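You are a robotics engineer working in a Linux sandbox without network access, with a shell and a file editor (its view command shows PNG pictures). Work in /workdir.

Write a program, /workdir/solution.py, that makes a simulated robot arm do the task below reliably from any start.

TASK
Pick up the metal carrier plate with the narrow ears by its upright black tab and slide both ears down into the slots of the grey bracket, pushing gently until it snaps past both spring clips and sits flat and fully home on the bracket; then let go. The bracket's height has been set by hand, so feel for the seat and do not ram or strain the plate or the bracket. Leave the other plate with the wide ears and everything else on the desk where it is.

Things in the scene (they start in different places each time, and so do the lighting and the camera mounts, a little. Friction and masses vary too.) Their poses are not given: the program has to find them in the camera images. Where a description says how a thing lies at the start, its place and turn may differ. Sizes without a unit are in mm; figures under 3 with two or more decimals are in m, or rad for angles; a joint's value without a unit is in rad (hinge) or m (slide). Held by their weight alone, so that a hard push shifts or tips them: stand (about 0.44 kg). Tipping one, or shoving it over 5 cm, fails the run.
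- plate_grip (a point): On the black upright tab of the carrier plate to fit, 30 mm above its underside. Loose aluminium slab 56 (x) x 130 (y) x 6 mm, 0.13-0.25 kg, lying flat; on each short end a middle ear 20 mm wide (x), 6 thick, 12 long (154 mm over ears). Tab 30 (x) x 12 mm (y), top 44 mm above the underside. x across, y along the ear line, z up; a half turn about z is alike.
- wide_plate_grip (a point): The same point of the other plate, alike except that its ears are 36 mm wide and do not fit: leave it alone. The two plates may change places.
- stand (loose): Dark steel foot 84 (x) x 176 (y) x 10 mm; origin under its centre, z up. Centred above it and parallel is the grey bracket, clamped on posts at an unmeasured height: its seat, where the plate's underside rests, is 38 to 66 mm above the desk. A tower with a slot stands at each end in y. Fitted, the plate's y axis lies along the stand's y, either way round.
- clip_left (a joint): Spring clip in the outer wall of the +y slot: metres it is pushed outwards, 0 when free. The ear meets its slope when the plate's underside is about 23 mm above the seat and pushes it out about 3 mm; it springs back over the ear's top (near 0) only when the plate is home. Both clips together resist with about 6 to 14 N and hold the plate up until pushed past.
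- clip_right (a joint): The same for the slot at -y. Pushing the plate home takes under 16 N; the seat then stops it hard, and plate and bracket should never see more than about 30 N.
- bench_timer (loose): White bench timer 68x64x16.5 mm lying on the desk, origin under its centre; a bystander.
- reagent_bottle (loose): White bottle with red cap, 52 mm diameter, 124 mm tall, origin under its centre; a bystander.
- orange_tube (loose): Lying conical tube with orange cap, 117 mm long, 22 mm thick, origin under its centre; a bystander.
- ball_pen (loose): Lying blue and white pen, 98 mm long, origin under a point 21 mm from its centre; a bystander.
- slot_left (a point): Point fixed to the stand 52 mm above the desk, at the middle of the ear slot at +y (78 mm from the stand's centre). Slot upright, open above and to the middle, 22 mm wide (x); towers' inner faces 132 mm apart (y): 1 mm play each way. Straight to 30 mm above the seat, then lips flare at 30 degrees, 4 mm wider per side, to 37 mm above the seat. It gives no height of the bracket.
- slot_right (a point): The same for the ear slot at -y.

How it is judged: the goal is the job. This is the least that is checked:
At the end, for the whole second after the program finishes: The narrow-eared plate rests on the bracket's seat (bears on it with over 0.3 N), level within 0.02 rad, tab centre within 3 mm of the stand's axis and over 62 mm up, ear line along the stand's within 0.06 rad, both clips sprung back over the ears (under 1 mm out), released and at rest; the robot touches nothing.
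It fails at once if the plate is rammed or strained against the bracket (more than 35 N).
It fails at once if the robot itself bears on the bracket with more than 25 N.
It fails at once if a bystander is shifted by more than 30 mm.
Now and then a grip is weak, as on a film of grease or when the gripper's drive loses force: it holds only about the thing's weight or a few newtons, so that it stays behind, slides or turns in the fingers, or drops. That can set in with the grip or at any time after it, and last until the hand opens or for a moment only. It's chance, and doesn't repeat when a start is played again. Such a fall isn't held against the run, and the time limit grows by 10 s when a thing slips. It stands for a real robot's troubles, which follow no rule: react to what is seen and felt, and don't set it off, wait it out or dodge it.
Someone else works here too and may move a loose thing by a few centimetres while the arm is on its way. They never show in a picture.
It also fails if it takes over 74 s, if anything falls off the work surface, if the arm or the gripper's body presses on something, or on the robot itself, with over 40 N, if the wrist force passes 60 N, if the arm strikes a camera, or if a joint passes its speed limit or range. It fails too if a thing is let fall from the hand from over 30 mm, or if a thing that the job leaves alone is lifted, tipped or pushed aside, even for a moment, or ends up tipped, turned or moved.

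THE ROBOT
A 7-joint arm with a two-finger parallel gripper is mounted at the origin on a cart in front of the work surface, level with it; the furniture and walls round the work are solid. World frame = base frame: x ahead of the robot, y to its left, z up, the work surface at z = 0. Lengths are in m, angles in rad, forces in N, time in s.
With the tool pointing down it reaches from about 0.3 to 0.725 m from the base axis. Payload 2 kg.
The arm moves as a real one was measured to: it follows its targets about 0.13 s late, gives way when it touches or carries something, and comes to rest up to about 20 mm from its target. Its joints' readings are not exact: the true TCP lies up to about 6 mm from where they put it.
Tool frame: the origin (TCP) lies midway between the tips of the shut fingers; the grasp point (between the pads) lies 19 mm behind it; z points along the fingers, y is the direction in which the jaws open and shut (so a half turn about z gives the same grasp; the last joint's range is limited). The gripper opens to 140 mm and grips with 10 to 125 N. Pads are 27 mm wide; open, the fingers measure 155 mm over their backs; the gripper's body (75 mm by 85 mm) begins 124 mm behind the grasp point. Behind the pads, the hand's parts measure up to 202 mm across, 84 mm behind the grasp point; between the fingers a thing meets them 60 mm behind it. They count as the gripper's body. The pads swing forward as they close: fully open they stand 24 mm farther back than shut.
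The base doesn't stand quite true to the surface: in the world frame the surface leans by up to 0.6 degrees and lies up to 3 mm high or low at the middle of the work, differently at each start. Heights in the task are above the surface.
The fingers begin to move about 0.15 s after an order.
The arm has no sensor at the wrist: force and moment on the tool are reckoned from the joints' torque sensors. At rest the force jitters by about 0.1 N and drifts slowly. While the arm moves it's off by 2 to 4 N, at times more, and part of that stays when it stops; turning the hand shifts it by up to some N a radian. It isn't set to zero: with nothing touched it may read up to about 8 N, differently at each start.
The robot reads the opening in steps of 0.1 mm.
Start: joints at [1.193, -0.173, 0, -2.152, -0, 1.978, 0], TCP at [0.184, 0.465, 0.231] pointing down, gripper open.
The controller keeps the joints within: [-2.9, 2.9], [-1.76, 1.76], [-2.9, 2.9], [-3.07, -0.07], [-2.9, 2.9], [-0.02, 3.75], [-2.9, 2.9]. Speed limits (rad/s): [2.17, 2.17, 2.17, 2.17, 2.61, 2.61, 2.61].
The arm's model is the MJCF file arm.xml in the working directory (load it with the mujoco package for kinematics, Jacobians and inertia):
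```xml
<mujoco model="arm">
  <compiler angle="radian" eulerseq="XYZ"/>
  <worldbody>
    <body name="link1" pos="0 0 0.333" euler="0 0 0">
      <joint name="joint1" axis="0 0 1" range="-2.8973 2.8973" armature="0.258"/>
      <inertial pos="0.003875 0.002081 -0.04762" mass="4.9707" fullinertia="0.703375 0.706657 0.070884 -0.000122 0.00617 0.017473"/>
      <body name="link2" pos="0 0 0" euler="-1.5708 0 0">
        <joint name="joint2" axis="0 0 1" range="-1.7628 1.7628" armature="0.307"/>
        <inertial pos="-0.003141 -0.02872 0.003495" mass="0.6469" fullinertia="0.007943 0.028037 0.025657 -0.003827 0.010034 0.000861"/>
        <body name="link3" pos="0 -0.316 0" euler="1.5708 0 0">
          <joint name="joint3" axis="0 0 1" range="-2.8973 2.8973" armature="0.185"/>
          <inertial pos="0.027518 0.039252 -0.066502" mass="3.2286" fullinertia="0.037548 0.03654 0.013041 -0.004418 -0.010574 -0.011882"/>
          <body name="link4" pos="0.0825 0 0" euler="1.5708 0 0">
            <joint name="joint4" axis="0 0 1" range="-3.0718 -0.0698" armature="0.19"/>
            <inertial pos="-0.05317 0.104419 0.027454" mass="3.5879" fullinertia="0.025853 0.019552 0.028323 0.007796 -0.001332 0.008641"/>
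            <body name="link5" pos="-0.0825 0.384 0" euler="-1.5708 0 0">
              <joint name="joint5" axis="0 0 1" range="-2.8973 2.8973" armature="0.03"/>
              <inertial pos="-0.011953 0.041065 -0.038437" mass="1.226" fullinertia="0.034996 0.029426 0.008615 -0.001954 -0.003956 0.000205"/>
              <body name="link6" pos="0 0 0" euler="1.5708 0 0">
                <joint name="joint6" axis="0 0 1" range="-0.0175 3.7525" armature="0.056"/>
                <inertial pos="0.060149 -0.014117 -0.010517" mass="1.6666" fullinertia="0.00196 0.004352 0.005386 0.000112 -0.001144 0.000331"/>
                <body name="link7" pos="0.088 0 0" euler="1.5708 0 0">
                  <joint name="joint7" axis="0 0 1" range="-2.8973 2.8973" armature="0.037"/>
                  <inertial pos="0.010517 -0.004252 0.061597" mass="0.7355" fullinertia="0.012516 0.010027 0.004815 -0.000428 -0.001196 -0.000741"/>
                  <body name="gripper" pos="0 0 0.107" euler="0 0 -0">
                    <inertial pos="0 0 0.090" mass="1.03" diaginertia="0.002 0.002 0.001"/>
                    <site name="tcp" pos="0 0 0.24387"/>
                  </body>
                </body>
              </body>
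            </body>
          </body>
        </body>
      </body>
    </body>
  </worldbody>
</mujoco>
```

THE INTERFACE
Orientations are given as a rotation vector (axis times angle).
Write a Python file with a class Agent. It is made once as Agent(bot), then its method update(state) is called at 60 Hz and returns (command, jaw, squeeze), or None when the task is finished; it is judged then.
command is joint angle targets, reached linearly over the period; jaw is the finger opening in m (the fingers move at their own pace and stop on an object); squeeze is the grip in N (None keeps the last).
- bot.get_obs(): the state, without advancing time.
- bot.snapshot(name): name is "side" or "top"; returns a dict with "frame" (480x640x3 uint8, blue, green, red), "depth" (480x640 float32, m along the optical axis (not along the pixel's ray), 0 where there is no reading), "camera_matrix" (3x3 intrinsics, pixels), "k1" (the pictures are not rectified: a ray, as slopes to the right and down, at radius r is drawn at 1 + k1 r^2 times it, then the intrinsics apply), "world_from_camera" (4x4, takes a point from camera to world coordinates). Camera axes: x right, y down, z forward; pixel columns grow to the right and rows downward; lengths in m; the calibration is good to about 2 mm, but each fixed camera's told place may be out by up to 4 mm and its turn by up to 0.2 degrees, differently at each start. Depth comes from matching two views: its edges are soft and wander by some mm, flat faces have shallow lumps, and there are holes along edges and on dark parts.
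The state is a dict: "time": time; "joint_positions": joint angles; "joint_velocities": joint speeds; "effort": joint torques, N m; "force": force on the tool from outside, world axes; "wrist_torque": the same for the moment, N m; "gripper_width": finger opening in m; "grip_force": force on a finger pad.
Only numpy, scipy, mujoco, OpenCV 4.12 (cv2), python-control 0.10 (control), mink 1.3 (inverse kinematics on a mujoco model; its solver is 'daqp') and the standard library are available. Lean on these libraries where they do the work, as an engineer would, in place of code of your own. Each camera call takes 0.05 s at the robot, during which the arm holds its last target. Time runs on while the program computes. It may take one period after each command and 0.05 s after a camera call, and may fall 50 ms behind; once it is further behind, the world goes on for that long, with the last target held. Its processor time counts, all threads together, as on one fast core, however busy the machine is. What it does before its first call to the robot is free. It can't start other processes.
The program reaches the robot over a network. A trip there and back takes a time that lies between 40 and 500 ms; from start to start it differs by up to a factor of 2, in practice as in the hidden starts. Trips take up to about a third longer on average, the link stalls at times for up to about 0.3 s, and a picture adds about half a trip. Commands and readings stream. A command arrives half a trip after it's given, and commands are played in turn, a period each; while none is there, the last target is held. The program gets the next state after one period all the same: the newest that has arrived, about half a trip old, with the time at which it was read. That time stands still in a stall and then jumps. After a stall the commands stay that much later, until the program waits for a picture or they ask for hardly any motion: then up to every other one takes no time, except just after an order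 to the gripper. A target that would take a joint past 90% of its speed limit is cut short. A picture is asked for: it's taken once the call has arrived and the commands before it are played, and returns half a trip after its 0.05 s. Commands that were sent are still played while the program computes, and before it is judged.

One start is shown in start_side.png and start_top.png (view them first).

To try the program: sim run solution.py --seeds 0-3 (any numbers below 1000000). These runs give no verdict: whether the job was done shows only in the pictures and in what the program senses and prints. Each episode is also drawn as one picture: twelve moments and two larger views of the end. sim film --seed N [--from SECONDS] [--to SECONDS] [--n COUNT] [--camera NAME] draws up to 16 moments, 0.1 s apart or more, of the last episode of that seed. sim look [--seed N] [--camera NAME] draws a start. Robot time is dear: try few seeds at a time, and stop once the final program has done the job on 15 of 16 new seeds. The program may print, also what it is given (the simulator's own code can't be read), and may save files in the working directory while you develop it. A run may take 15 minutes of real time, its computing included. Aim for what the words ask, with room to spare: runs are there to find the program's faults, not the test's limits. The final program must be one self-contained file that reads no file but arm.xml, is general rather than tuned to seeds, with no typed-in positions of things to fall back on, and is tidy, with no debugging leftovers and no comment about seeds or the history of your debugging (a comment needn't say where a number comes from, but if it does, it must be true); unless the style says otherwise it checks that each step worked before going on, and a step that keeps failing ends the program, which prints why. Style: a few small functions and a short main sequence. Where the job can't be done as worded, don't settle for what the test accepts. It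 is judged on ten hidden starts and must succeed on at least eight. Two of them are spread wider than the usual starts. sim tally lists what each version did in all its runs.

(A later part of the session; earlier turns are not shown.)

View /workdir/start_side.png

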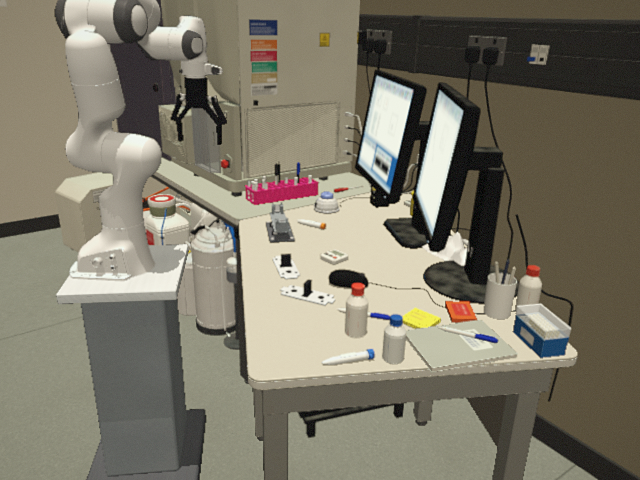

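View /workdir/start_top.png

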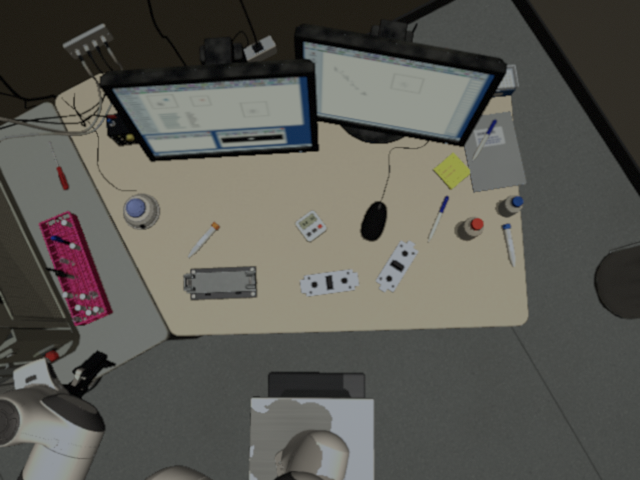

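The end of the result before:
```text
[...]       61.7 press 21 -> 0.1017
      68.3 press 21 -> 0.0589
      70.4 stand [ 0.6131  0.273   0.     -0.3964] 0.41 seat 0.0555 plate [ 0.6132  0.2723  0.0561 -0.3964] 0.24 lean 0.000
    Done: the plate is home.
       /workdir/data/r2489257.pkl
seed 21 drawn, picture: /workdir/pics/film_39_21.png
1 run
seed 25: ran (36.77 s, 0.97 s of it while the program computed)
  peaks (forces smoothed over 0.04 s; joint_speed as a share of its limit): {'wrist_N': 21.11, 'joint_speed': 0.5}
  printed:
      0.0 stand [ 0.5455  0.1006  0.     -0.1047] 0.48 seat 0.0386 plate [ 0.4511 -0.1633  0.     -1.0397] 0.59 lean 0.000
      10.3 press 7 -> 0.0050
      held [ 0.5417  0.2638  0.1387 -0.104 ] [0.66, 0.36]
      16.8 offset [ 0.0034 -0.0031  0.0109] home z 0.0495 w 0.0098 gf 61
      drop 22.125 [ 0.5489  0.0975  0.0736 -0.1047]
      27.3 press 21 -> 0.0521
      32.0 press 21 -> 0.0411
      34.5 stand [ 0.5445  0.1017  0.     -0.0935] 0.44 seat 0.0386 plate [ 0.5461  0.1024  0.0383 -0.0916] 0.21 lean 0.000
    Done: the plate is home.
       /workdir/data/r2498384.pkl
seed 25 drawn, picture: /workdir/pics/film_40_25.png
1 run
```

```bash
cd /workdir; cat > v8.py <<'E'
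import pickle,sys,cv2,numpy as np
from solution import *
class B:
    def __init__(s,d):s.d=d
    def snapshot(s,n):return s.d
R=[]
for f,c,idx in(('data/r2471099.pkl',[.58,.24,.05],(0,1,-1)),('data/r2489257.pkl',[.6,.27,.09],(1,3,5))):
  L,P=pickle.load(open(f,'rb'));r=[]
  for n in('top','side'):
    T=[p[2] for p in P if p[1]==n]
    for i in (idx if n=='top' or 'r247' in f else (2,5,8)):
        t=T[i];u,v=View(B(t),0).project(np.array(c)).astype(int);r.append(cv2.resize(t['frame'][v-60:v+60,u-60:u+60],(600,600),interpolation=cv2.INTER_CUBIC))
  R+=[np.hstack(r[:3]),np.hstack(r[3:])]
cv2.imwrite('pics/b.png',cv2.resize(np.vstack(R),None,fx=.75,fy=.75))
E
python v8.py; cat solution.py
```

View /workdir/pics/b.png

```text
"""Fit the narrow-eared carrier plate into the clip bracket.

The top camera finds the plates and the stand. Once the plate is in the hand, both cameras
measure it against the stand, so that camera and arm errors cancel. Heights are found by touch.
A pose is (x, y, z, yaw); a plate's z is its underside's.
"""
from types import SimpleNamespace

import cv2
import mujoco
import numpy as np
from scipy.spatial.transform import Rotation

DT = 1 / 60
ATTEMPTS = 6
THICKNESS = 0.006       # of a plate
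LIPS = 0.037            # top of the slots above the seat
OPEN = 0.055            # finger opening at which the fingertips stand on the plate, beside the tab
SQUEEZE = 60.0
TOUCH_FORCE = 7.0
SEAT_FORCE = 21.0       # more than the clips need, well under what the parts bear
TRAVEL_Z = 0.15         # a carried plate clears the bottle and the towers
WRIST_ROOM = 0.115      # the wrist's overhang ahead of the fingers, with a margin
WRIST_HEIGHT = 0.28     # of that overhang above the fingertips
UP = np.array([0.0, 0.0, 1.0, 0.0])
ALL_BUT_Z = (1, 1, 0, 1, 1, 1)
MAX_TRIM = np.repeat([0.03, 0.08], 3)
DRIVEN = [0, 1, 3, 4, 5, 6]     # the third joint stays put, which keeps the elbow up
CLEAR_OF_VIEW = np.array([0.44, 0.42, 0.17, 0.0])   # hand pose that hides none of the work
SEARCH_GRID = np.stack(np.meshgrid(np.arange(0.28, 0.76, 0.0025), np.arange(-0.56, 0.56, 0.0025),
                                   indexing="ij"), -1)


class Setback(Exception):
    """A step did not work: back off, look again and retry."""


# ---------------------------------------------------------------- vision

def place(points, poses):
    """World coordinates of body points, for one pose or an array of poses."""
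    x, y, z, yaw = np.moveaxis(np.asarray(poses)[..., None], -2, 0)
    a, b, c = np.asarray(points).T
    return np.stack([x + a * np.cos(yaw) - b * np.sin(yaw),
                     y + a * np.sin(yaw) + b * np.cos(yaw), z + c], -1)


def patch(xs, ys, z):
    return np.array([(x, y, z) for x in xs for y in ys])


def half_turn(angle):
    return (angle + np.pi / 2) % np.pi - np.pi / 2


class View:
    """One picture and its camera; `shift` corrects the camera's told place."""

    def __init__(self, bot, name, shift=0.0):
        shot = bot.snapshot(name)
        self.colour, self.depth, self.k1 = shot["frame"].astype("f4"), shot["depth"], shot["k1"]
        self.focal, self.centre = shot["camera_matrix"].diagonal()[:2], shot["camera_matrix"][:2, 2]
        self.axes, self.eye = shot["world_from_camera"][:3, :3], shot["world_from_camera"][:3, 3] + shift
        grey = self.colour.mean(2)
        self.tone = np.log(np.maximum(grey - np.percentile(grey, 1), 0) + 20)   # evens out haze and shadow
        slope = np.dstack([cv2.Scharr(self.tone, -1, *d, scale=1 / 32) for d in ((1, 0), (0, 1))])
        self.edges = slope / np.sqrt(0.3 ** 2 + (slope ** 2).sum(2, keepdims=True))

    def project(self, points):
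        local = (points - self.eye) @ self.axes
        ray = local[..., :2] / local[..., 2:]
        return ray * (1 + self.k1 * (ray ** 2).sum(-1, keepdims=True)) * self.focal + self.centre

    def sample(self, image, points):
        pixels = self.project(points).astype("f4").reshape(-1, points.shape[-2], 2)
        return cv2.remap(image, pixels, None, cv2.INTER_LINEAR).reshape(points.shape[:-1] + image.shape[2:])

    def cloud(self):
        """Images of world x, y and height above the plane of the desk; NaN where there is no depth."""
        drawn = (np.dstack(np.indices(self.depth.shape)[::-1]) - self.centre) / self.focal
        ray = drawn / (1 + self.k1 * (drawn ** 2).sum(2, keepdims=True))
        x, y, z = np.moveaxis(np.dstack([ray * self.depth[..., None], self.depth]) @ self.axes.T + self.eye, 2, 0)
        near = (abs(x - 0.55) < 0.2) & (abs(y) < 0.45)
        height = z
        for band in (0.025, 0.01, 0.007):
            desk = near & (abs(height) < band)
            a, b, c = np.linalg.lstsq(np.c_[x[desk], y[desk], np.ones(desk.sum())], z[desk], rcond=None)[0]
            height = z - (a * x + b * y + c)
        return np.where(self.depth > 0, [x, y, height], np.nan).astype("f4")


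# An edge model has rows (x, y, z, dx, dy, dz): a point and the direction from dark to light there.

def ring(x, y, z, radius, count, outwards=1):
    turns = np.linspace(0, 2 * np.pi, count, endpoint=False)
    out = np.c_[np.cos(turns), np.sin(turns), np.zeros(count)]
    return np.c_[(x, y, z) + radius * out, outwards * out]


def plate_marks(ends=(-1, 1)):
    """The dark disc and the two dark dots on each given end of a plate."""
    return np.vstack([ring(x, end * y, THICKNESS, radius, count) for end in ends
                      for x, y, radius, count in ((0, 0.04, 0.008, 24), (-0.019, 0.052, 0.0035, 8),
                                                  (0.019, 0.052, 0.0035, 8))])


def foot_marks(view, pose):
    """The outline of the stand's dark foot as this camera sees it, and its bright bolts."""
    rows = [ring(x, y, 0.012, 0.005, 8, -1) for x in (-0.032, 0.032) for y in (-0.077, 0.077)]
    for s in (-1, 1):
        for points, out in ((patch([s * 0.042], np.linspace(-0.084, 0.084, 30), 0), (s, 0, 0)),
                            (patch(np.linspace(-0.039, 0.039, 20), [s * 0.088], 0), (0, s, 0))):
            facing = place([out], pose * (0, 0, 0, 1))[0] @ (view.eye - place(points, pose).mean(0)) > 0
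            rows.append(np.c_[points + (0, 0, 0 if facing else 0.01), np.tile(out, (len(points), 1))])
    return np.vstack(rows)


def edge_score(view, marks, poses):
    """How well the picture's edges match the model at each of some poses: 0 not at all, 1 at best."""
    points, along = marks[:, :3], np.cross(marks[:, 3:], UP[:3]) * 0.001
    middle = poses.mean(0)
    tangent = view.project(place(points + along, middle)) - view.project(place(points, middle))
    normal = tangent[:, ::-1] * (1, -1) / np.linalg.norm(tangent, axis=1, keepdims=True)
    return (view.sample(view.edges, place(points, poses)) * normal).sum(2).mean(1)


def fit(views, marks, pose, span):
    """The pose within +-span that best matches all views, and its mean score in them."""
    step = np.array([0.0025, 0.0025, 0.0025, 0.03])
    counts = np.ceil(np.array(span) / step)
    for _ in range(5):
        poses = pose + step * np.stack(np.meshgrid(*[np.arange(-n, n + 1) for n in counts]), -1).reshape(-1, 4)
        scores = np.mean([edge_score(view, marks, poses) for view in views], 0)
        pose, step, counts = poses[scores.argmax()], step / 2, np.minimum(counts, 2)
    return pose, scores.max()


def scan(view, image, z, high, low, count):
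    """Rough poses on the plane z at which the image is high and low in two symmetric regions."""
    flat = view.sample(image, np.dstack([SEARCH_GRID, np.full(SEARCH_GRID.shape[:2], z)]))
    u, v = np.mgrid[-42:43, -42:43] * 0.0025
    yaws, maps, found = np.radians(np.arange(-90, 90, 6)), [], []
    for yaw in yaws:
        x, y = abs(u * np.cos(yaw) + v * np.sin(yaw)), abs(v * np.cos(yaw) - u * np.sin(yaw))
        maps.append(cv2.filter2D(flat, -1, high(x, y) / high(x, y).sum() - low(x, y) / low(x, y).sum()))
    match, turn = np.max(maps, 0), np.argmax(maps, 0)
    for _ in range(count):
        cell = np.unravel_index(match.argmax(), match.shape)
        found.append(np.r_[SEARCH_GRID[cell], 0, yaws[turn[cell]]])
        match[np.linalg.norm(SEARCH_GRID - SEARCH_GRID[cell], axis=2) < 0.05] = -np.inf
    return found


def find_stand(top, heights):
    raised = np.where(heights < 0.125, np.clip(heights, 0, 0.035), 0).astype("f4")
    rough = scan(top, raised, 0.06, lambda x, y: (x < 0.025) & (y < 0.08),
                 lambda x, y: (x > 0.035) & (x < 0.05) & (y < 0.1) | (x < 0.05) & (abs(y - 0.097) < 0.005), 4)
    pose, score = max((fit([top], foot_marks(top, p), p, (0.01, 0.018, 0, 0.12)) for p in rough),
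                      key=lambda found: found[1])
    if score < 0.2:
        raise Setback("the stand is not to be seen")
    return pose


def find_plates(top, heights):
    """Poses of the plates that lie face up, on the desk or on something else."""
    face = patch(np.linspace(-0.02, 0.02, 9), np.r_[-0.05:-0.02:8j, 0.02:0.05:8j], THICKNESS)
    plates = []
    for pose in scan(top, top.tone, THICKNESS,
                     lambda x, y: (x < 0.026) & (abs(y - 0.04) < 0.022) & (np.hypot(x, y - 0.04) > 0.012),
                     lambda x, y: (np.hypot(x, y - 0.04) < 0.007) | (x < 0.014) & (y < 0.004), 5):
        z = np.nanmedian(top.sample(heights, place(face, pose))) - THICKNESS
        if 0.012 < z < 0.125:
            pose[:3] += (top.eye - pose[:3]) * z / top.eye[2]
        pose, score = fit([top], plate_marks(), pose, (0.005, 0.005, 0, 0.12))
        if score > 0.35:
            plates.append(pose)
    return plates


def ear_excess(top, pose):
    """How far the strips beside a narrow ear look like plate (1: wide ears) and not like desk (0)."""
    shares = []
    for sx, sy in ((-1, -1), (-1, 1), (1, -1), (1, 1)):
        ear, strip, desk = (top.sample(top.colour, place(patch(sx * (x + np.r_[-1:1:3j] * 0.0015),
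                                                               sy * np.r_[0.069:0.073:3j], THICKNESS), pose)).mean(0)
                            for x in (0.003, 0.014, 0.026))
        shares.append((strip - desk) @ (ear - desk) / ((ear - desk) @ (ear - desk) + 1))
    return np.median(shares)


def lean_needed(cloud, stand):
    """How far the hand must lean back for the wrist to clear whatever rises behind the stand."""
    x, y, z = cloud
    behind = (x > stand[0]) & (abs(y - stand[1]) < 0.1) & (z > 0.3) & (z < 0.42)
    wall = np.percentile(x[behind], 5) if behind.sum() > 50 else np.inf
    return np.clip((stand[0] + WRIST_ROOM - wall) / WRIST_HEIGHT, 0, 0.25)


def sighting(side, marks, pose):
    """A thing found from above as the side camera sees it, for telling later whether it has moved."""
    seen, score = fit([side], marks, pose, (0.018, 0.04, 0, 0))
    return SimpleNamespace(pose=pose, marks=marks, seen=seen, score=score)


def has_moved(side, thing):
    if thing.score < 0.2:      # too much of it is hidden to tell
        return False
    seen, score = fit([side], thing.marks, thing.seen, (0.045, 0.045, 0, 0))
    return (abs(seen - thing.seen)[:2] > (0.004, 0.008)).any() or score < 0.5 * thing.score


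# ---------------------------------------------------------------- motion

class Arm:
    """Moves the hand, pointing down. Each motion is a generator that yields one command a period."""

    def __init__(self, state):
        self.model = mujoco.MjModel.from_xml_path("arm.xml")
        self.data = mujoco.MjData(self.model)
        self.state, self.fresh = state, True
        self.joints = np.array(state["joint_positions"])
        self.goal = self.pose()
        self.trim = np.zeros(6)     # added to the goal, against joint friction and sag
        self.force_zero = state["force"]
        self.lean = self.wanted_lean = 0.0      # backwards, about the line in which the jaws shut
        self.jaw, self.holding = OPEN, False

    def kinematics(self, joints):
        """Position, axes and Jacobian of the hand."""
        self.data.qpos[:], jacobian = joints, np.zeros((6, 7))
        mujoco.mj_kinematics(self.model, self.data)
        mujoco.mj_comPos(self.model, self.data)
        mujoco.mj_jacSite(self.model, self.data, jacobian[:3], jacobian[3:], 0)
        return self.data.site_xpos[0].copy(), self.data.site_xmat[0].reshape(3, 3).copy(), jacobian

    def pose(self):
        position, axes, _ = self.kinematics(self.state["joint_positions"])
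        return np.r_[position, np.arctan2(axes[1, 0], axes[0, 0])]

    def error(self, joints):
        """Shift and turn from the hand at these joint angles to the goal."""
        position, axes, _ = self.kinematics(joints)
        turn = Rotation.from_euler("ZYX", [self.goal[3], -self.lean, np.pi]) * Rotation.from_matrix(axes.T)
        return np.r_[self.goal[:3] - position, turn.as_rotvec()]

    def tick(self, trimmed=0, give=0):
        """One period: trim the given axes towards the goal plus `give`, command, take in the new state."""
        if self.fresh:
            error = np.multiply(trimmed, self.error(self.state["joint_positions"]) + give)
            self.trim = np.clip(self.trim + 2.5 * DT * error, -MAX_TRIM, MAX_TRIM)
        self.lean += np.clip(self.wanted_lean - self.lean, -0.15 * DT, 0.15 * DT)
        jacobian = self.kinematics(self.joints)[2][:, DRIVEN]
        self.joints[DRIVEN] += np.linalg.solve(jacobian, self.error(self.joints) + self.trim)
        state = yield self.joints.copy(), self.jaw, SQUEEZE
        self.state, self.fresh = state, state["time"] > self.state["time"]
        if self.holding and state["gripper_width"] < 0.004:
            self.holding = False
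            raise Setback("the plate slipped out of the fingers")

    def wait(self, seconds, trimmed=0):
        end = self.state["time"] + seconds
        while self.state["time"] < end:
            yield from self.tick(trimmed)

    def move(self, goal, trimmed=0):
        """A smooth straight move. Of two yaws half a turn apart, the hand takes the one facing ahead."""
        start = self.goal
        way = np.r_[goal[:3], half_turn(goal[3])] - start
        swing = np.arctan2(goal[1], goal[0]) - np.arctan2(start[1], start[0])
        seconds = 0.4 + max(np.linalg.norm(way[:3]) / 0.3, abs(swing) / 0.52, abs(way[3] - swing) / 0.85)
        for u in np.linspace(0, 1, int(seconds / DT)):
            self.goal = start + way * u ** 3 * (10 - 15 * u + 6 * u * u)
            yield from self.tick(trimmed)

    def rise(self):
        yield from self.move(np.r_[self.goal[:2], max(TRAVEL_Z, self.goal[2]), self.goal[3]])

    def settle(self):
        yield from self.wait(0.3)
        for _ in range(12):
            yield from self.wait(0.1, trimmed=1)
            if (abs(self.error(self.state["joint_positions"])) < np.repeat([0.002, 0.008], 3)).all():
                break

    def press(self, force, speed, lowest, tare=True):
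        """Feel straight down until the hand bears with this force, then ease off. Gives the height reached.

        Under load the hand gives way sideways. When it runs ahead, as at a snap, the goal draws back.
        """
        readings, started, load = [self.state["force"]], self.state["time"], np.zeros(3)
        self.goal, self.trim = self.goal + UP * self.trim[2], self.trim * ALL_BUT_Z
        free_trim, free_error = self.trim, np.zeros(6)
        while load[2] < force:
            z = self.pose()[2]
            if z < lowest or z - self.goal[2] > 0.065:
                raise Setback("the hand did not feel what it should")
            if self.fresh:
                sinking = -self.kinematics(self.state["joint_positions"])[2][2] @ self.state["joint_velocities"]
                brake = min(10 * DT * (sinking - speed - 0.007), z - self.goal[2])
                self.goal[2] += max(brake, 0) - speed * DT
                readings.append(self.state["force"])
            if tare and self.state["time"] < started + 0.7:
                self.force_zero = np.median(readings, axis=0)
            load = np.median(readings[-5:], axis=0) - self.force_zero
            if load[2] < 3:
                free_trim, free_error = self.trim, self.error(self.state["joint_positions"])
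            give = (0.002 * load - free_error[:3]) * np.clip((load[2] - 3) / 3, 0, 1)
            yield from self.tick(ALL_BUT_Z, np.r_[give, 0, 0, 0])
        reached = self.pose()[2]
        for z, trim in zip(np.linspace(self.goal[2], reached, 30), np.linspace(self.trim, free_trim, 30)):
            self.goal[2], self.trim = z, trim
            yield from self.tick()
        return reached


# ---------------------------------------------------------------- the job

class Agent:
    def __init__(self, bot):
        self.bot, self.arm = bot, Arm(bot.get_obs())
        self.stand = self.plate = self.wide_plate = self.seat = self.steps = None

    def update(self, state):
        try:
            if self.steps is None:
                self.steps = self.main()
                return next(self.steps)
            return self.steps.send(state)
        except StopIteration:
            return None

    def survey(self):
        """Find the stand, the rough height of its seat and, unless it is in the hand, the narrow plate."""
        top, side = View(self.bot, "top"), View(self.bot, "side")
        cloud = top.cloud()
        heights = cloud[2]
        stand = find_stand(top, heights)
        self.stand = sighting(side, foot_marks(side, stand), stand)
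        if self.seat is None:
            face = patch(np.linspace(-0.018, 0.018, 12), np.linspace(-0.045, 0.045, 30), 0.052)
            self.seat = np.nanmedian(top.sample(heights, place(face, stand)))
            self.arm.wanted_lean = lean_needed(cloud, stand)
        if self.arm.holding:
            return
        plates = sorted(find_plates(top, heights), key=lambda pose: ear_excess(top, pose))
        if self.wide_plate is None and len(plates) > 1:
            self.wide_plate = plates[-1]
        if self.wide_plate is None:
            plates = [pose for pose in plates if ear_excess(top, pose) < 0.4]
        elif plates:
            distances = [np.linalg.norm((pose - self.wide_plate)[:3]) for pose in plates]
            if min(distances) < 0.05:
                del plates[np.argmin(distances)]
        if not plates:
            raise Setback("the narrow-eared plate is not to be seen lying face up")
        self.plate = sighting(side, plate_marks(), plates[0])

    def plate_in_slots(self, above_seat=0.03):
        x, y, z, yaw = self.plate.pose - self.stand.pose
        return (not self.arm.holding and np.hypot(x, y) < 0.006 and abs(half_turn(yaw)) < 0.08
                and -0.012 < z - self.seat < above_seat)

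    def check_unmoved(self, thing, name):
        if has_moved(View(self.bot, "side"), thing):
            raise Setback(f"the {name} has moved")

    def hover(self, pose):
        """Bring the fingers above the tab of a plate at this pose."""
        yield from self.arm.move(np.r_[pose[:2], max(TRAVEL_Z, pose[2] + 0.07), pose[3]])
        yield from self.arm.move(pose + 0.065 * UP)
        yield from self.arm.settle()

    def pick(self):
        """Feel for the plate's face with the fingertips, grip the tab just above it and lift."""
        arm, z = self.arm, self.plate.pose[2]
        yield from self.hover(self.plate.pose)
        self.check_unmoved(self.plate, "plate")
        face = yield from arm.press(TOUCH_FORCE, 0.02, z - 0.02)
        if face > z + 0.025:
            raise Setback("the fingers came down on the tab")
        yield from arm.move(arm.goal + 0.007 * UP, ALL_BUT_Z)
        yield from arm.settle()
        arm.jaw = 0.0
        yield from arm.wait(1.0)
        if not 0.006 < arm.state["gripper_width"] < 0.015:
            raise Setback("the fingers did not close on the tab")
        arm.holding = True
        yield from arm.rise()

    def release(self):
        self.arm.jaw, self.arm.holding = OPEN, False
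        yield from self.arm.wait(0.7)

    def put_back(self):
        yield from self.hover(self.plate.pose)
        yield from self.arm.press(TOUCH_FORCE, 0.02, self.plate.pose[2] - 0.02)
        yield from self.release()

    def measure_grip(self):
        """Show the plate to both cameras near the stand. Gives the hand's pose less the plate's."""
        x, y, _, yaw = self.stand.pose
        yield from self.arm.move(np.array([min(x, 0.58), max(y, 0.26), TRAVEL_Z, yaw]))
        yield from self.arm.settle()
        yield from self.arm.wait(0.2)
        views = View(self.bot, "top"), View(self.bot, "side", (self.stand.pose - self.stand.seen)[:3])
        hand = self.arm.pose()
        plate, score = fit(views, plate_marks(ends=[-1]), hand - 0.022 * UP, (0.025, 0.025, 0.028, 0))
        if score < 0.33:
            yield from self.put_back()
            raise Setback("the plate did not sit properly in the hand")
        return np.r_[(hand - plate)[:3], 0]

    def insert(self):
        """Slide the ears down the slots as far as they go, and open the fingers."""
        arm = self.arm
        offset = yield from self.measure_grip()
        home = self.stand.pose + self.seat * UP + offset
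        yield from arm.move(home + (LIPS + 0.018) * UP)
        yield from arm.settle()
        self.check_unmoved(self.stand, "stand")
        reached = yield from arm.press(SEAT_FORCE, 0.014, self.seat - 0.02)
        if reached > home[2] + 0.02:
            raise Setback("the ears did not enter the slots")
        yield from self.release()

    def back_off(self):
        if not self.arm.holding and self.arm.jaw != OPEN:
            yield from self.release()
        yield from self.arm.rise()
        yield from self.arm.move(CLEAR_OF_VIEW)
        yield from self.arm.wait(0.2)

    def press_home(self, tare):
        """The open fingertips press the plate flat, even if it slid or turned in the grip."""
        yield from self.arm.press(SEAT_FORCE, 0.014, self.seat - 0.025, tare)

    def main(self):
        pressed = False
        for attempt in range(ATTEMPTS):
            try:
                if attempt:
                    yield from self.back_off()
                self.survey()
                if pressed and self.plate_in_slots(above_seat=0.008):
                    print("Done: the plate is home.")
                    return
                only_press, pressed = self.plate_in_slots() and not pressed, False
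                if only_press:
                    yield from self.hover(self.plate.pose)
                    yield from self.press_home(tare=True)
                else:
                    if not self.arm.holding:
                        yield from self.pick()
                    yield from self.insert()
                    yield from self.press_home(tare=False)
                pressed = True
            except Setback as why:
                print(f"{self.arm.state['time']:.1f} s: {why}")
        print("Giving up: too many setbacks.")
```

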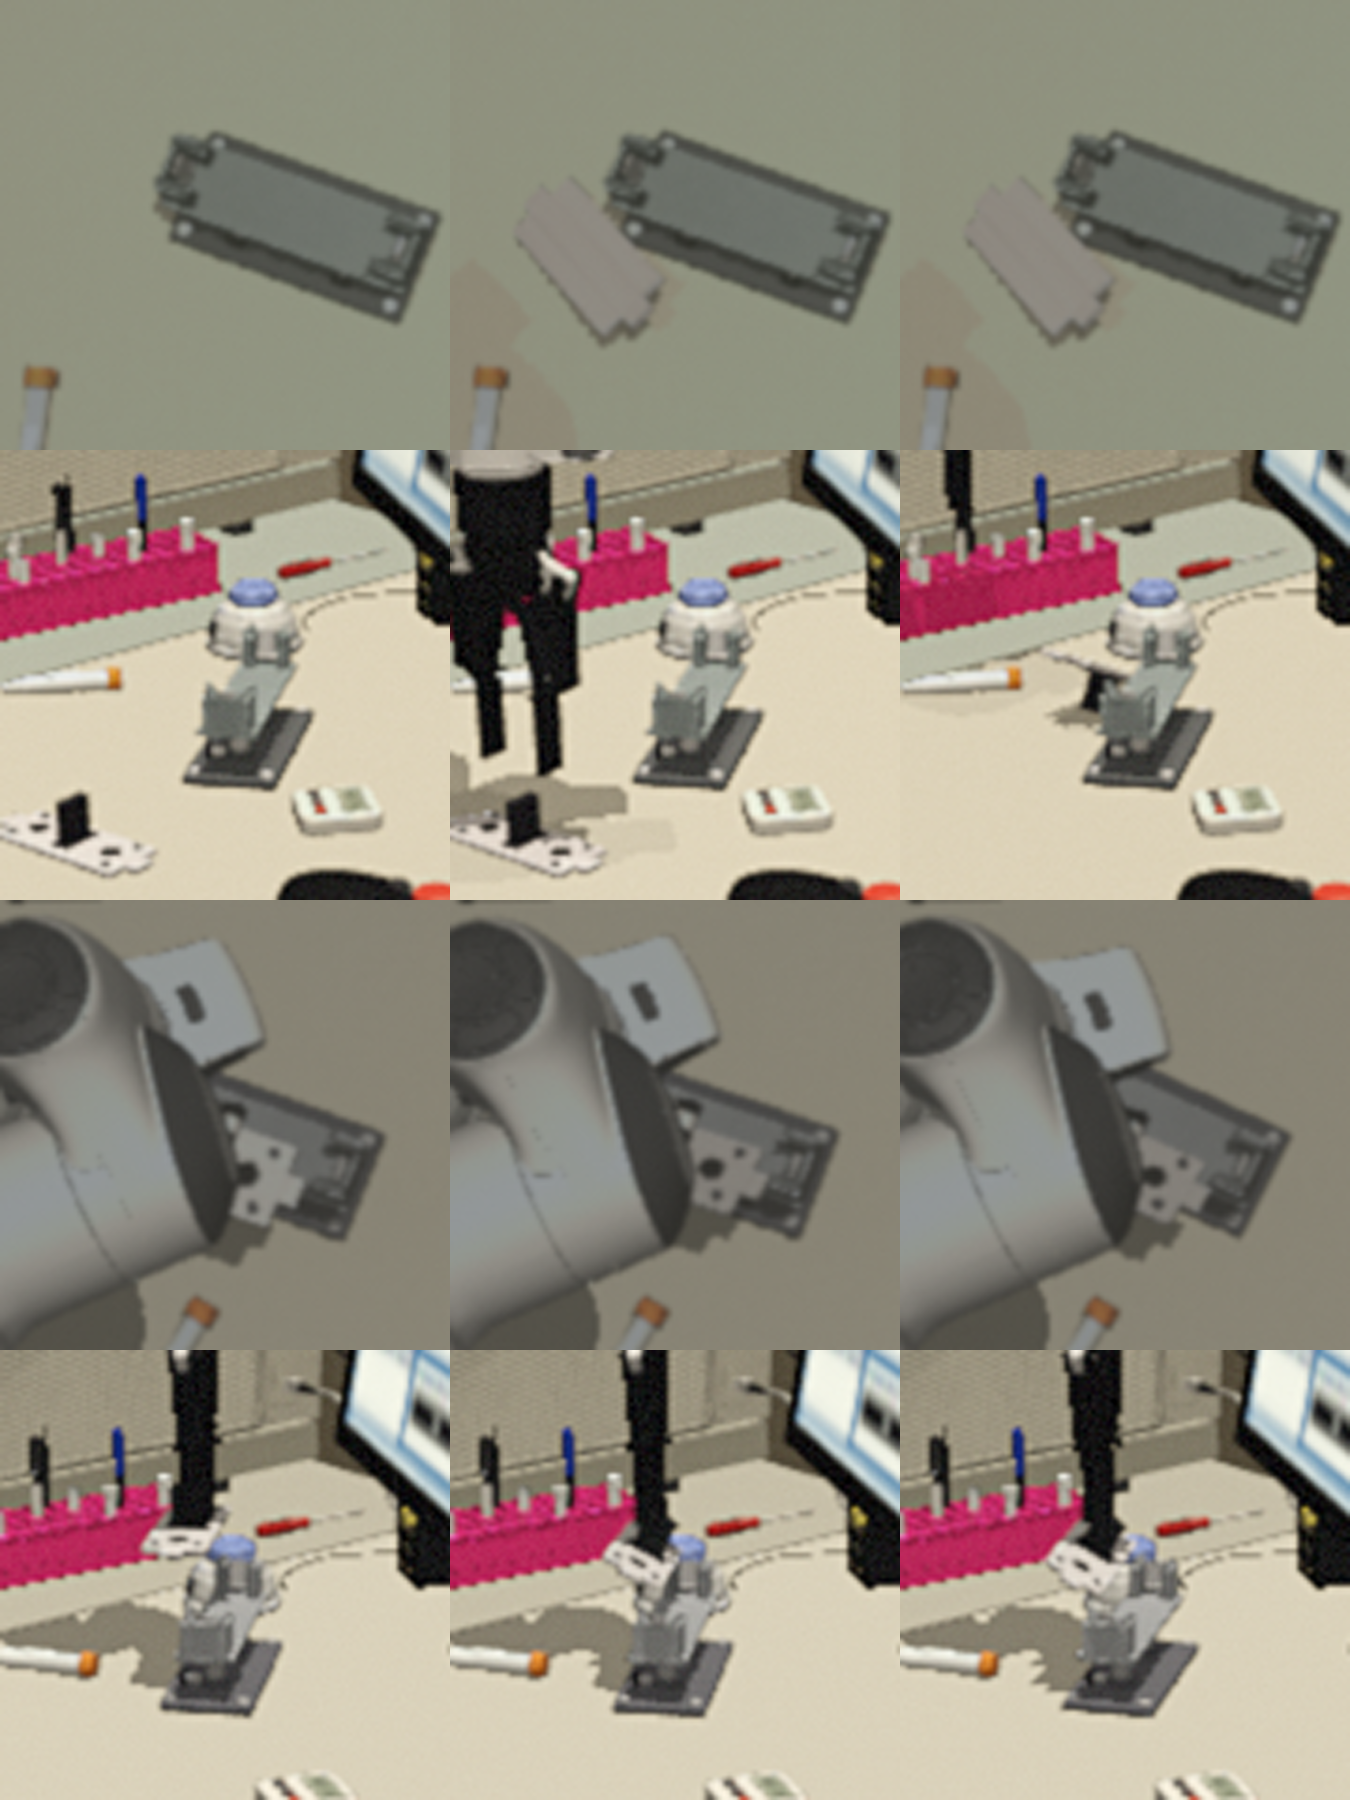

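```bash
cd /workdir; python - <<'E'
s=open('solution.py').read()
def R(a,b):
    global s
    assert s.count(a)==1,a
    s=s.replace(a,b)
R("self.wide_plate = self.seat = self.steps = None","self.wide_plate = self.seat = self.grip_width = self.steps = None")
R('''        if not 0.006 < arm.state["gripper_width"] < 0.015:
''','''        self.grip_width = arm.state["gripper_width"]
        if not 0.006 < self.grip_width < 0.015:
''')
R('''        if score < 0.33:
''','''        # The pads close further when only the end of the tab is left between them.
        if score < 0.33 or self.arm.state["gripper_width"] < self.grip_width - 0.0016:
''')
R('''                    print("Done: the plate is home.")
''','''                    x, y, z, _ = 1000 * (self.plate.pose - self.stand.pose - self.seat * UP)
                    print(f"Done: the plate is pressed home, and seen {np.hypot(x, y):.1f} mm off the "
                          f"stand's axis and {z:+.1f} mm from the seat.")
''')
R('''    def plate_in_slots(self, above_seat=0.03):
''','''    def plate_in_slots(self, above_seat=0.03):
        """Whether the last survey saw the plate lying between the towers, at most this high."""
''')
R('''    def put_back(self):
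''','''    def put_back(self):
        """Set the plate down where it was picked up."""
''')
R('''    def back_off(self):
''','''    def back_off(self):
        """Take the hand, with the plate if it holds it, out of the cameras' way."""
''')
R("def patch(xs, ys, z):\n",'def patch(xs, ys, z):\n    """A level grid of points."""\n')
R("def half_turn(angle):\n",'def half_turn(angle):\n    """The like angle within a quarter turn of zero."""\n')
open('solution.py','w').write(s)
E
sed -n '/^_B=Agent/,$p' inj3.py > tail3.txt; cat solution.py hook.py tail3.txt > inj3.py; sim run inj3.py --seeds 21 | grep -v recheck
```

```text
seed 21: ran (74.69 s, 1.76 s of it while the program computed)
  peaks (forces smoothed over 0.04 s; joint_speed as a share of its limit): {'wrist_N': 21.52, 'joint_speed': 0.52}
  printed:
      0.0 stand [ 0.6011  0.2691  0.     -0.3292] 0.38 seat 0.0555 plate [0.4438 0.0112 0.     0.7743] 0.52 lean 0.000
      9.5 press 7 -> 0.0056
      held [ 0.574   0.2834  0.1364 -0.3296] [0.54, 0.33]
      16.2 offset [ 0.0062 -0.0139  0.0128] home z 0.0683 w 0.0097 gf 61
      drop 16.9417 [ 0.6052  0.2563  0.1254 -0.3292]
      23.2 press 21 -> 0.1020
    23.2 s: the ears did not enter the slots
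      25.1 stand [ 0.6019  0.2655  0.     -0.3254] 0.41 seat 0.0555 plate [0.4438 0.0112 0.     0.7743] 0.52 lean 0.000
      held [ 0.5784  0.2761  0.1156 -0.3241] [0.39, 0.25]
      35.5 press 7 -> 0.0508
    36.2 s: the plate did not sit properly in the hand
      39.3 stand [ 0.6019  0.2655  0.     -0.3254] 0.41 seat 0.0555 plate [0.4458 0.0148 0.     0.8003] 0.52 lean 0.000
      49.0 press 7 -> 0.0056
      held [ 0.5742  0.2794  0.1367 -0.326 ] [0.55, 0.34]
      55.6 offset [ 0.0064 -0.0136  0.0123] home z 0.0678 w 0.0097 gf 61
      66.5 press 21 -> 0.0669
      70.5 press 21 -> 0.0590
      72.6 stand [ 0.6016  0.2655  0.     -0.3198] 0.42 seat 0.0555 plate [ 0.6026  0.2662  0.0562 -0.316 ] 0.29 lean 0.000
    Done: the plate is pressed home, and seen 1.3 mm off the stand's axis and +0.6 mm from the seat.
       /workdir/data/r2642442.pkl
seed 21 drawn, picture: /workdir/pics/film_41_21.png
1 run
```

```bash
cd /workdir; sim run solution.py --seeds 100-107 | grep -v drawn
```

```text
seed 100: ran (37.78 s, 1.25 s of it while the program computed)
  peaks (forces smoothed over 0.04 s; joint_speed as a share of its limit): {'wrist_N': 19.81, 'joint_speed': 0.55}
  printed:
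    Done: the plate is pressed home, and seen 1.0 mm off the stand's axis and -0.5 mm from the seat.
seed 101: ran (37.12 s, 1.2 s of it while the program computed)
  peaks (forces smoothed over 0.04 s; joint_speed as a share of its limit): {'wrist_N': 22.32, 'joint_speed': 0.57}
  printed:
    Done: the plate is pressed home, and seen 1.0 mm off the stand's axis and -1.7 mm from the seat.
seed 102: ran (49.81 s, 1.53 s of it while the program computed)
  peaks (forces smoothed over 0.04 s; joint_speed as a share of its limit): {'wrist_N': 18.77, 'joint_speed': 0.61}; upsets: ['plate was moved 26 mm at 3.6 s']
  printed:
    6.8 s: the plate has moved
    Done: the plate is pressed home, and seen 0.3 mm off the stand's axis and +0.4 mm from the seat.
seed 103: ran (47.88 s, 1.46 s of it while the program computed)
  peaks (forces smoothed over 0.04 s; joint_speed as a share of its limit): {'wrist_N': 20.36, 'joint_speed': 0.55}; upsets: ['plate was moved 18 mm at 3.4 s']
  printed:
    6.1 s: the plate has moved
    Done: the plate is pressed home, and seen 1.2 mm off the stand's axis and -0.1 mm from the seat.
seed 104: ran (34.25 s, 1.08 s of it while the program computed)
  peaks (forces smoothed over 0.04 s; joint_speed as a share of its limit): {'wrist_N': 19.3, 'joint_speed': 0.46}
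  printed:
    Done: the plate is pressed home, and seen 0.8 mm off the stand's axis and +1.6 mm from the seat.
seed 105: ran (43.39 s, 1.72 s of it while the program computed)
  peaks (forces smoothed over 0.04 s; joint_speed as a share of its limit): {'wrist_N': 18.59, 'joint_speed': 0.45}; upsets: ['plate was moved 29 mm at 3.1 s']
  printed:
    5.4 s: the plate has moved
    Done: the plate is pressed home, and seen 0.2 mm off the stand's axis and +0.9 mm from the seat.
seed 106: ran (38.41 s, 1.23 s of it while the program computed)
  peaks (forces smoothed over 0.04 s; joint_speed as a share of its limit): {'wrist_N': 18.76, 'joint_speed': 0.58}
  printed:
    Done: the plate is pressed home, and seen 0.4 mm off the stand's axis and +0.9 mm from the seat.
seed 107: ran (36.18 s, 1.35 s of it while the program computed)
  peaks (forces smoothed over 0.04 s; joint_speed as a share of its limit): {'wrist_N': 18.89, 'joint_speed': 0.44}
  printed:
    Done: the plate is pressed home, and seen 0.3 mm off the stand's axis and +2.2 mm from the seat.
8 run
```

```bash
cd /workdir; sim run solution.py --seeds 108-115 | grep -v drawn; python - <<'E'
import cv2,glob,numpy as np
T=[]
for s in range(100,116):
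    im=cv2.imread(sorted(glob.glob(f'pics/film_*_{s}.png'))[-1]);c=im[675+130:675+340,110:500].copy();c=cv2.resize(c,None,fx=1.25,fy=1.25,interpolation=cv2.INTER_CUBIC);cv2.putText(c,str(s),(5,20),0,.7,(0,0,255),2);T.append(c)
cv2.imwrite('pics/b.png',np.vstack([np.hstack(T[i:i+4]) for i in range(0,16,4)]))
E
sim tally | tail -30
```

View /workdir/pics/b.png

```text
seed 108: ran (44.09 s, 2.0 s of it while the program computed)
  peaks (forces smoothed over 0.04 s; joint_speed as a share of its limit): {'wrist_N': 21.01, 'joint_speed': 0.52}; upsets: ['plate was moved 27 mm at 3.2 s']
  printed:
    5.9 s: the plate has moved
    Done: the plate is pressed home, and seen 0.1 mm off the stand's axis and +1.5 mm from the seat.
seed 109: ran (37.55 s, 1.45 s of it while the program computed)
  peaks (forces smoothed over 0.04 s; joint_speed as a share of its limit): {'wrist_N': 20.8, 'joint_speed': 0.59}
  printed:
    Done: the plate is pressed home, and seen 2.2 mm off the stand's axis and +2.1 mm from the seat.
seed 110: ran (35.67 s, 1.16 s of it while the program computed)
  peaks (forces smoothed over 0.04 s; joint_speed as a share of its limit): {'wrist_N': 18.4, 'joint_speed': 0.49}
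  printed:
    Done: the plate is pressed home, and seen 0.6 mm off the stand's axis and -0.4 mm from the seat.
seed 111: ran (39.41 s, 1.14 s of it while the program computed)
  peaks (forces smoothed over 0.04 s; joint_speed as a share of its limit): {'wrist_N': 18.8, 'joint_speed': 0.6}
  printed:
    Done: the plate is pressed home, and seen 0.6 mm off the stand's axis and +2.6 mm from the seat.
seed 112: ran (34.17 s, 1.16 s of it while the program computed)
  peaks (forces smoothed over 0.04 s; joint_speed as a share of its limit): {'wrist_N': 18.73, 'joint_speed': 0.43}
  printed:
    Done: the plate is pressed home, and seen 0.7 mm off the stand's axis and +0.1 mm from the seat.
seed 113: ran (38.33 s, 1.2 s of it while the program computed)
  peaks (forces smoothed over 0.04 s; joint_speed as a share of its limit): {'wrist_N': 19.33, 'joint_speed': 0.55}
  printed:
    Done: the plate is pressed home, and seen 1.6 mm off the stand's axis and +0.2 mm from the seat.
seed 114: ran (40.57 s, 1.0 s of it while the program computed)
  peaks (forces smoothed over 0.04 s; joint_speed as a share of its limit): {'wrist_N': 20.15, 'joint_speed': 0.68}
  printed:
    Done: the plate is pressed home, and seen 1.3 mm off the stand's axis and +1.2 mm from the seat.
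seed 115: ran (56.48 s, 1.55 s of it while the program computed)
  peaks (forces smoothed over 0.04 s; joint_speed as a share of its limit): {'wrist_N': 19.14, 'joint_speed': 0.57}
  printed:
    14.2 s: the plate slipped out of the fingers
    Done: the plate is pressed home, and seen 1.5 mm off the stand's axis and -0.9 mm from the seat.
8 run
versions 1-1: 6 runs
version 2, exp1.py: 2 runs, on seeds 1-2; peak wrist force 21 N, highest fall 22 mm, largest shift of a thing to be left alone 0 mm
version 3, dev.py: 3 runs, on seeds 0-2; peak wrist force 23 N, highest fall 0 mm, largest shift of a thing to be left alone 0 mm
version 4, dev.py: 6 runs, on seeds 3-8; peak wrist force 23 N, highest fall 0 mm, largest shift of a thing to be left alone 0 mm
version 5, dev.py: 8 runs, on seeds 9-16; peak wrist force 26 N, highest fall 0 mm, largest shift of a thing to be left alone 0 mm
version 6, dev.py: 3 runs, on seeds 9,17-18; peak wrist force 22 N, highest fall 0 mm, largest shift of a thing to be left alone 0 mm
version 7, dev.py: 8 runs, on seeds 9,19-25; peak wrist force 22 N, highest fall 0 mm, largest shift of a thing to be left alone 0 mm
version 8, inj1.py: 1 runs, on seeds 12; peak wrist force 21 N, highest fall 104 mm, largest shift of a thing to be left alone 0 mm
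version 9, inj2.py: 1 runs, on seeds 15; peak wrist force 8 N, highest fall 38 mm, largest shift of a thing to be left alone 0 mm
version 10, inj3.py: 1 runs, on seeds 21; peak wrist force 27 N, highest fall 10 mm, largest shift of a thing to be left alone 0 mm
version 11, inj4.py: 1 runs, on seeds 25; peak wrist force 21 N, highest fall 0 mm, largest shift of a thing to be left alone 0 mm
version 12, inj3.py: 1 runs, on seeds 21; peak wrist force 22 N, highest fall 14 mm, largest shift of a thing to be left alone 0 mm
version 13, solution.py as it stands: 16 runs, on seeds 100-115; peak wrist force 22 N, highest fall 0 mm, largest shift of a thing to be left alone 0 mm
```

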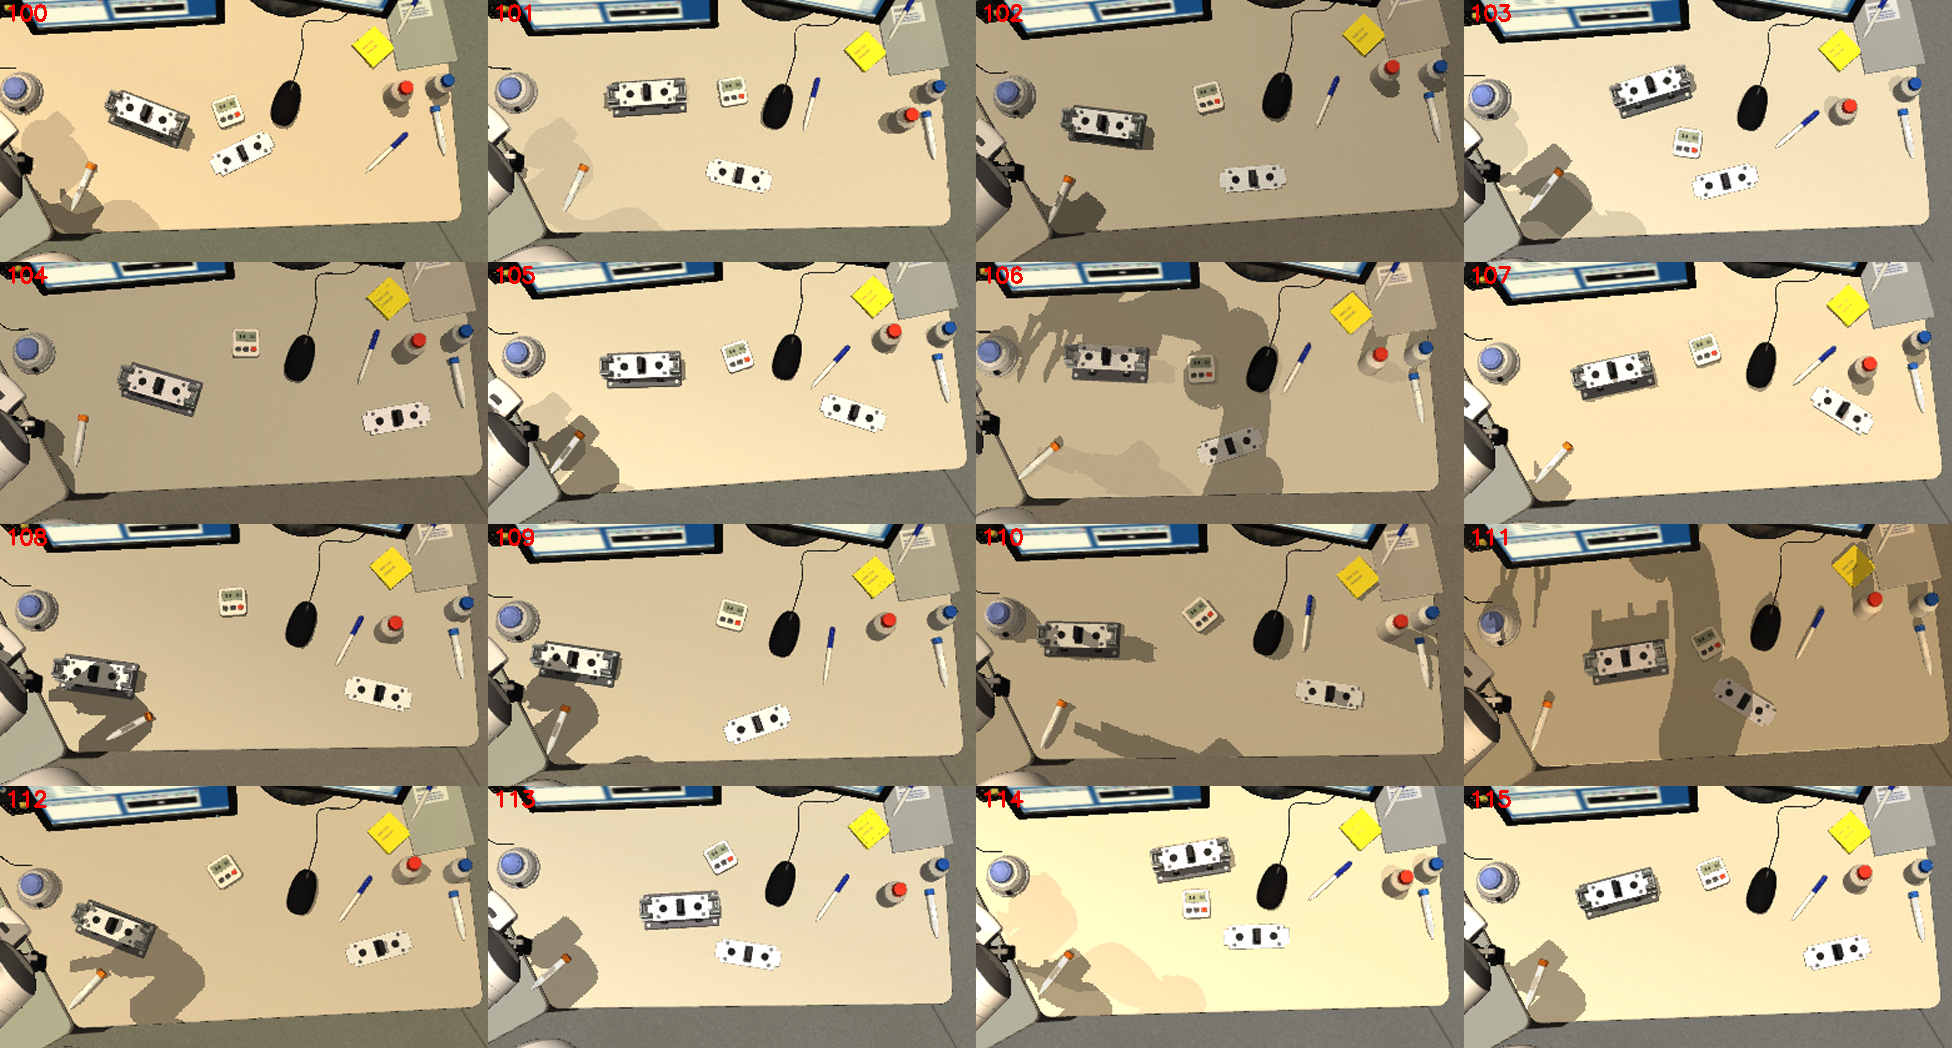

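```bash
cd /workdir; rm -rf data __pycache__ cap.py dev.py exp1.py hook.py impact.py inj?.py k.py p0.py pl.py pl2.py t1.py tail3.txt v.py v?.py; ls; sim tally | tail -1
```

```text
arm.xml
pics
solution.py
start_side.png
start_top.png
version 13, solution.py as it stands: 16 runs, on seeds 100-115; peak wrist force 22 N, highest fall 0 mm, largest shift of a thing to be left alone 0 mm
```

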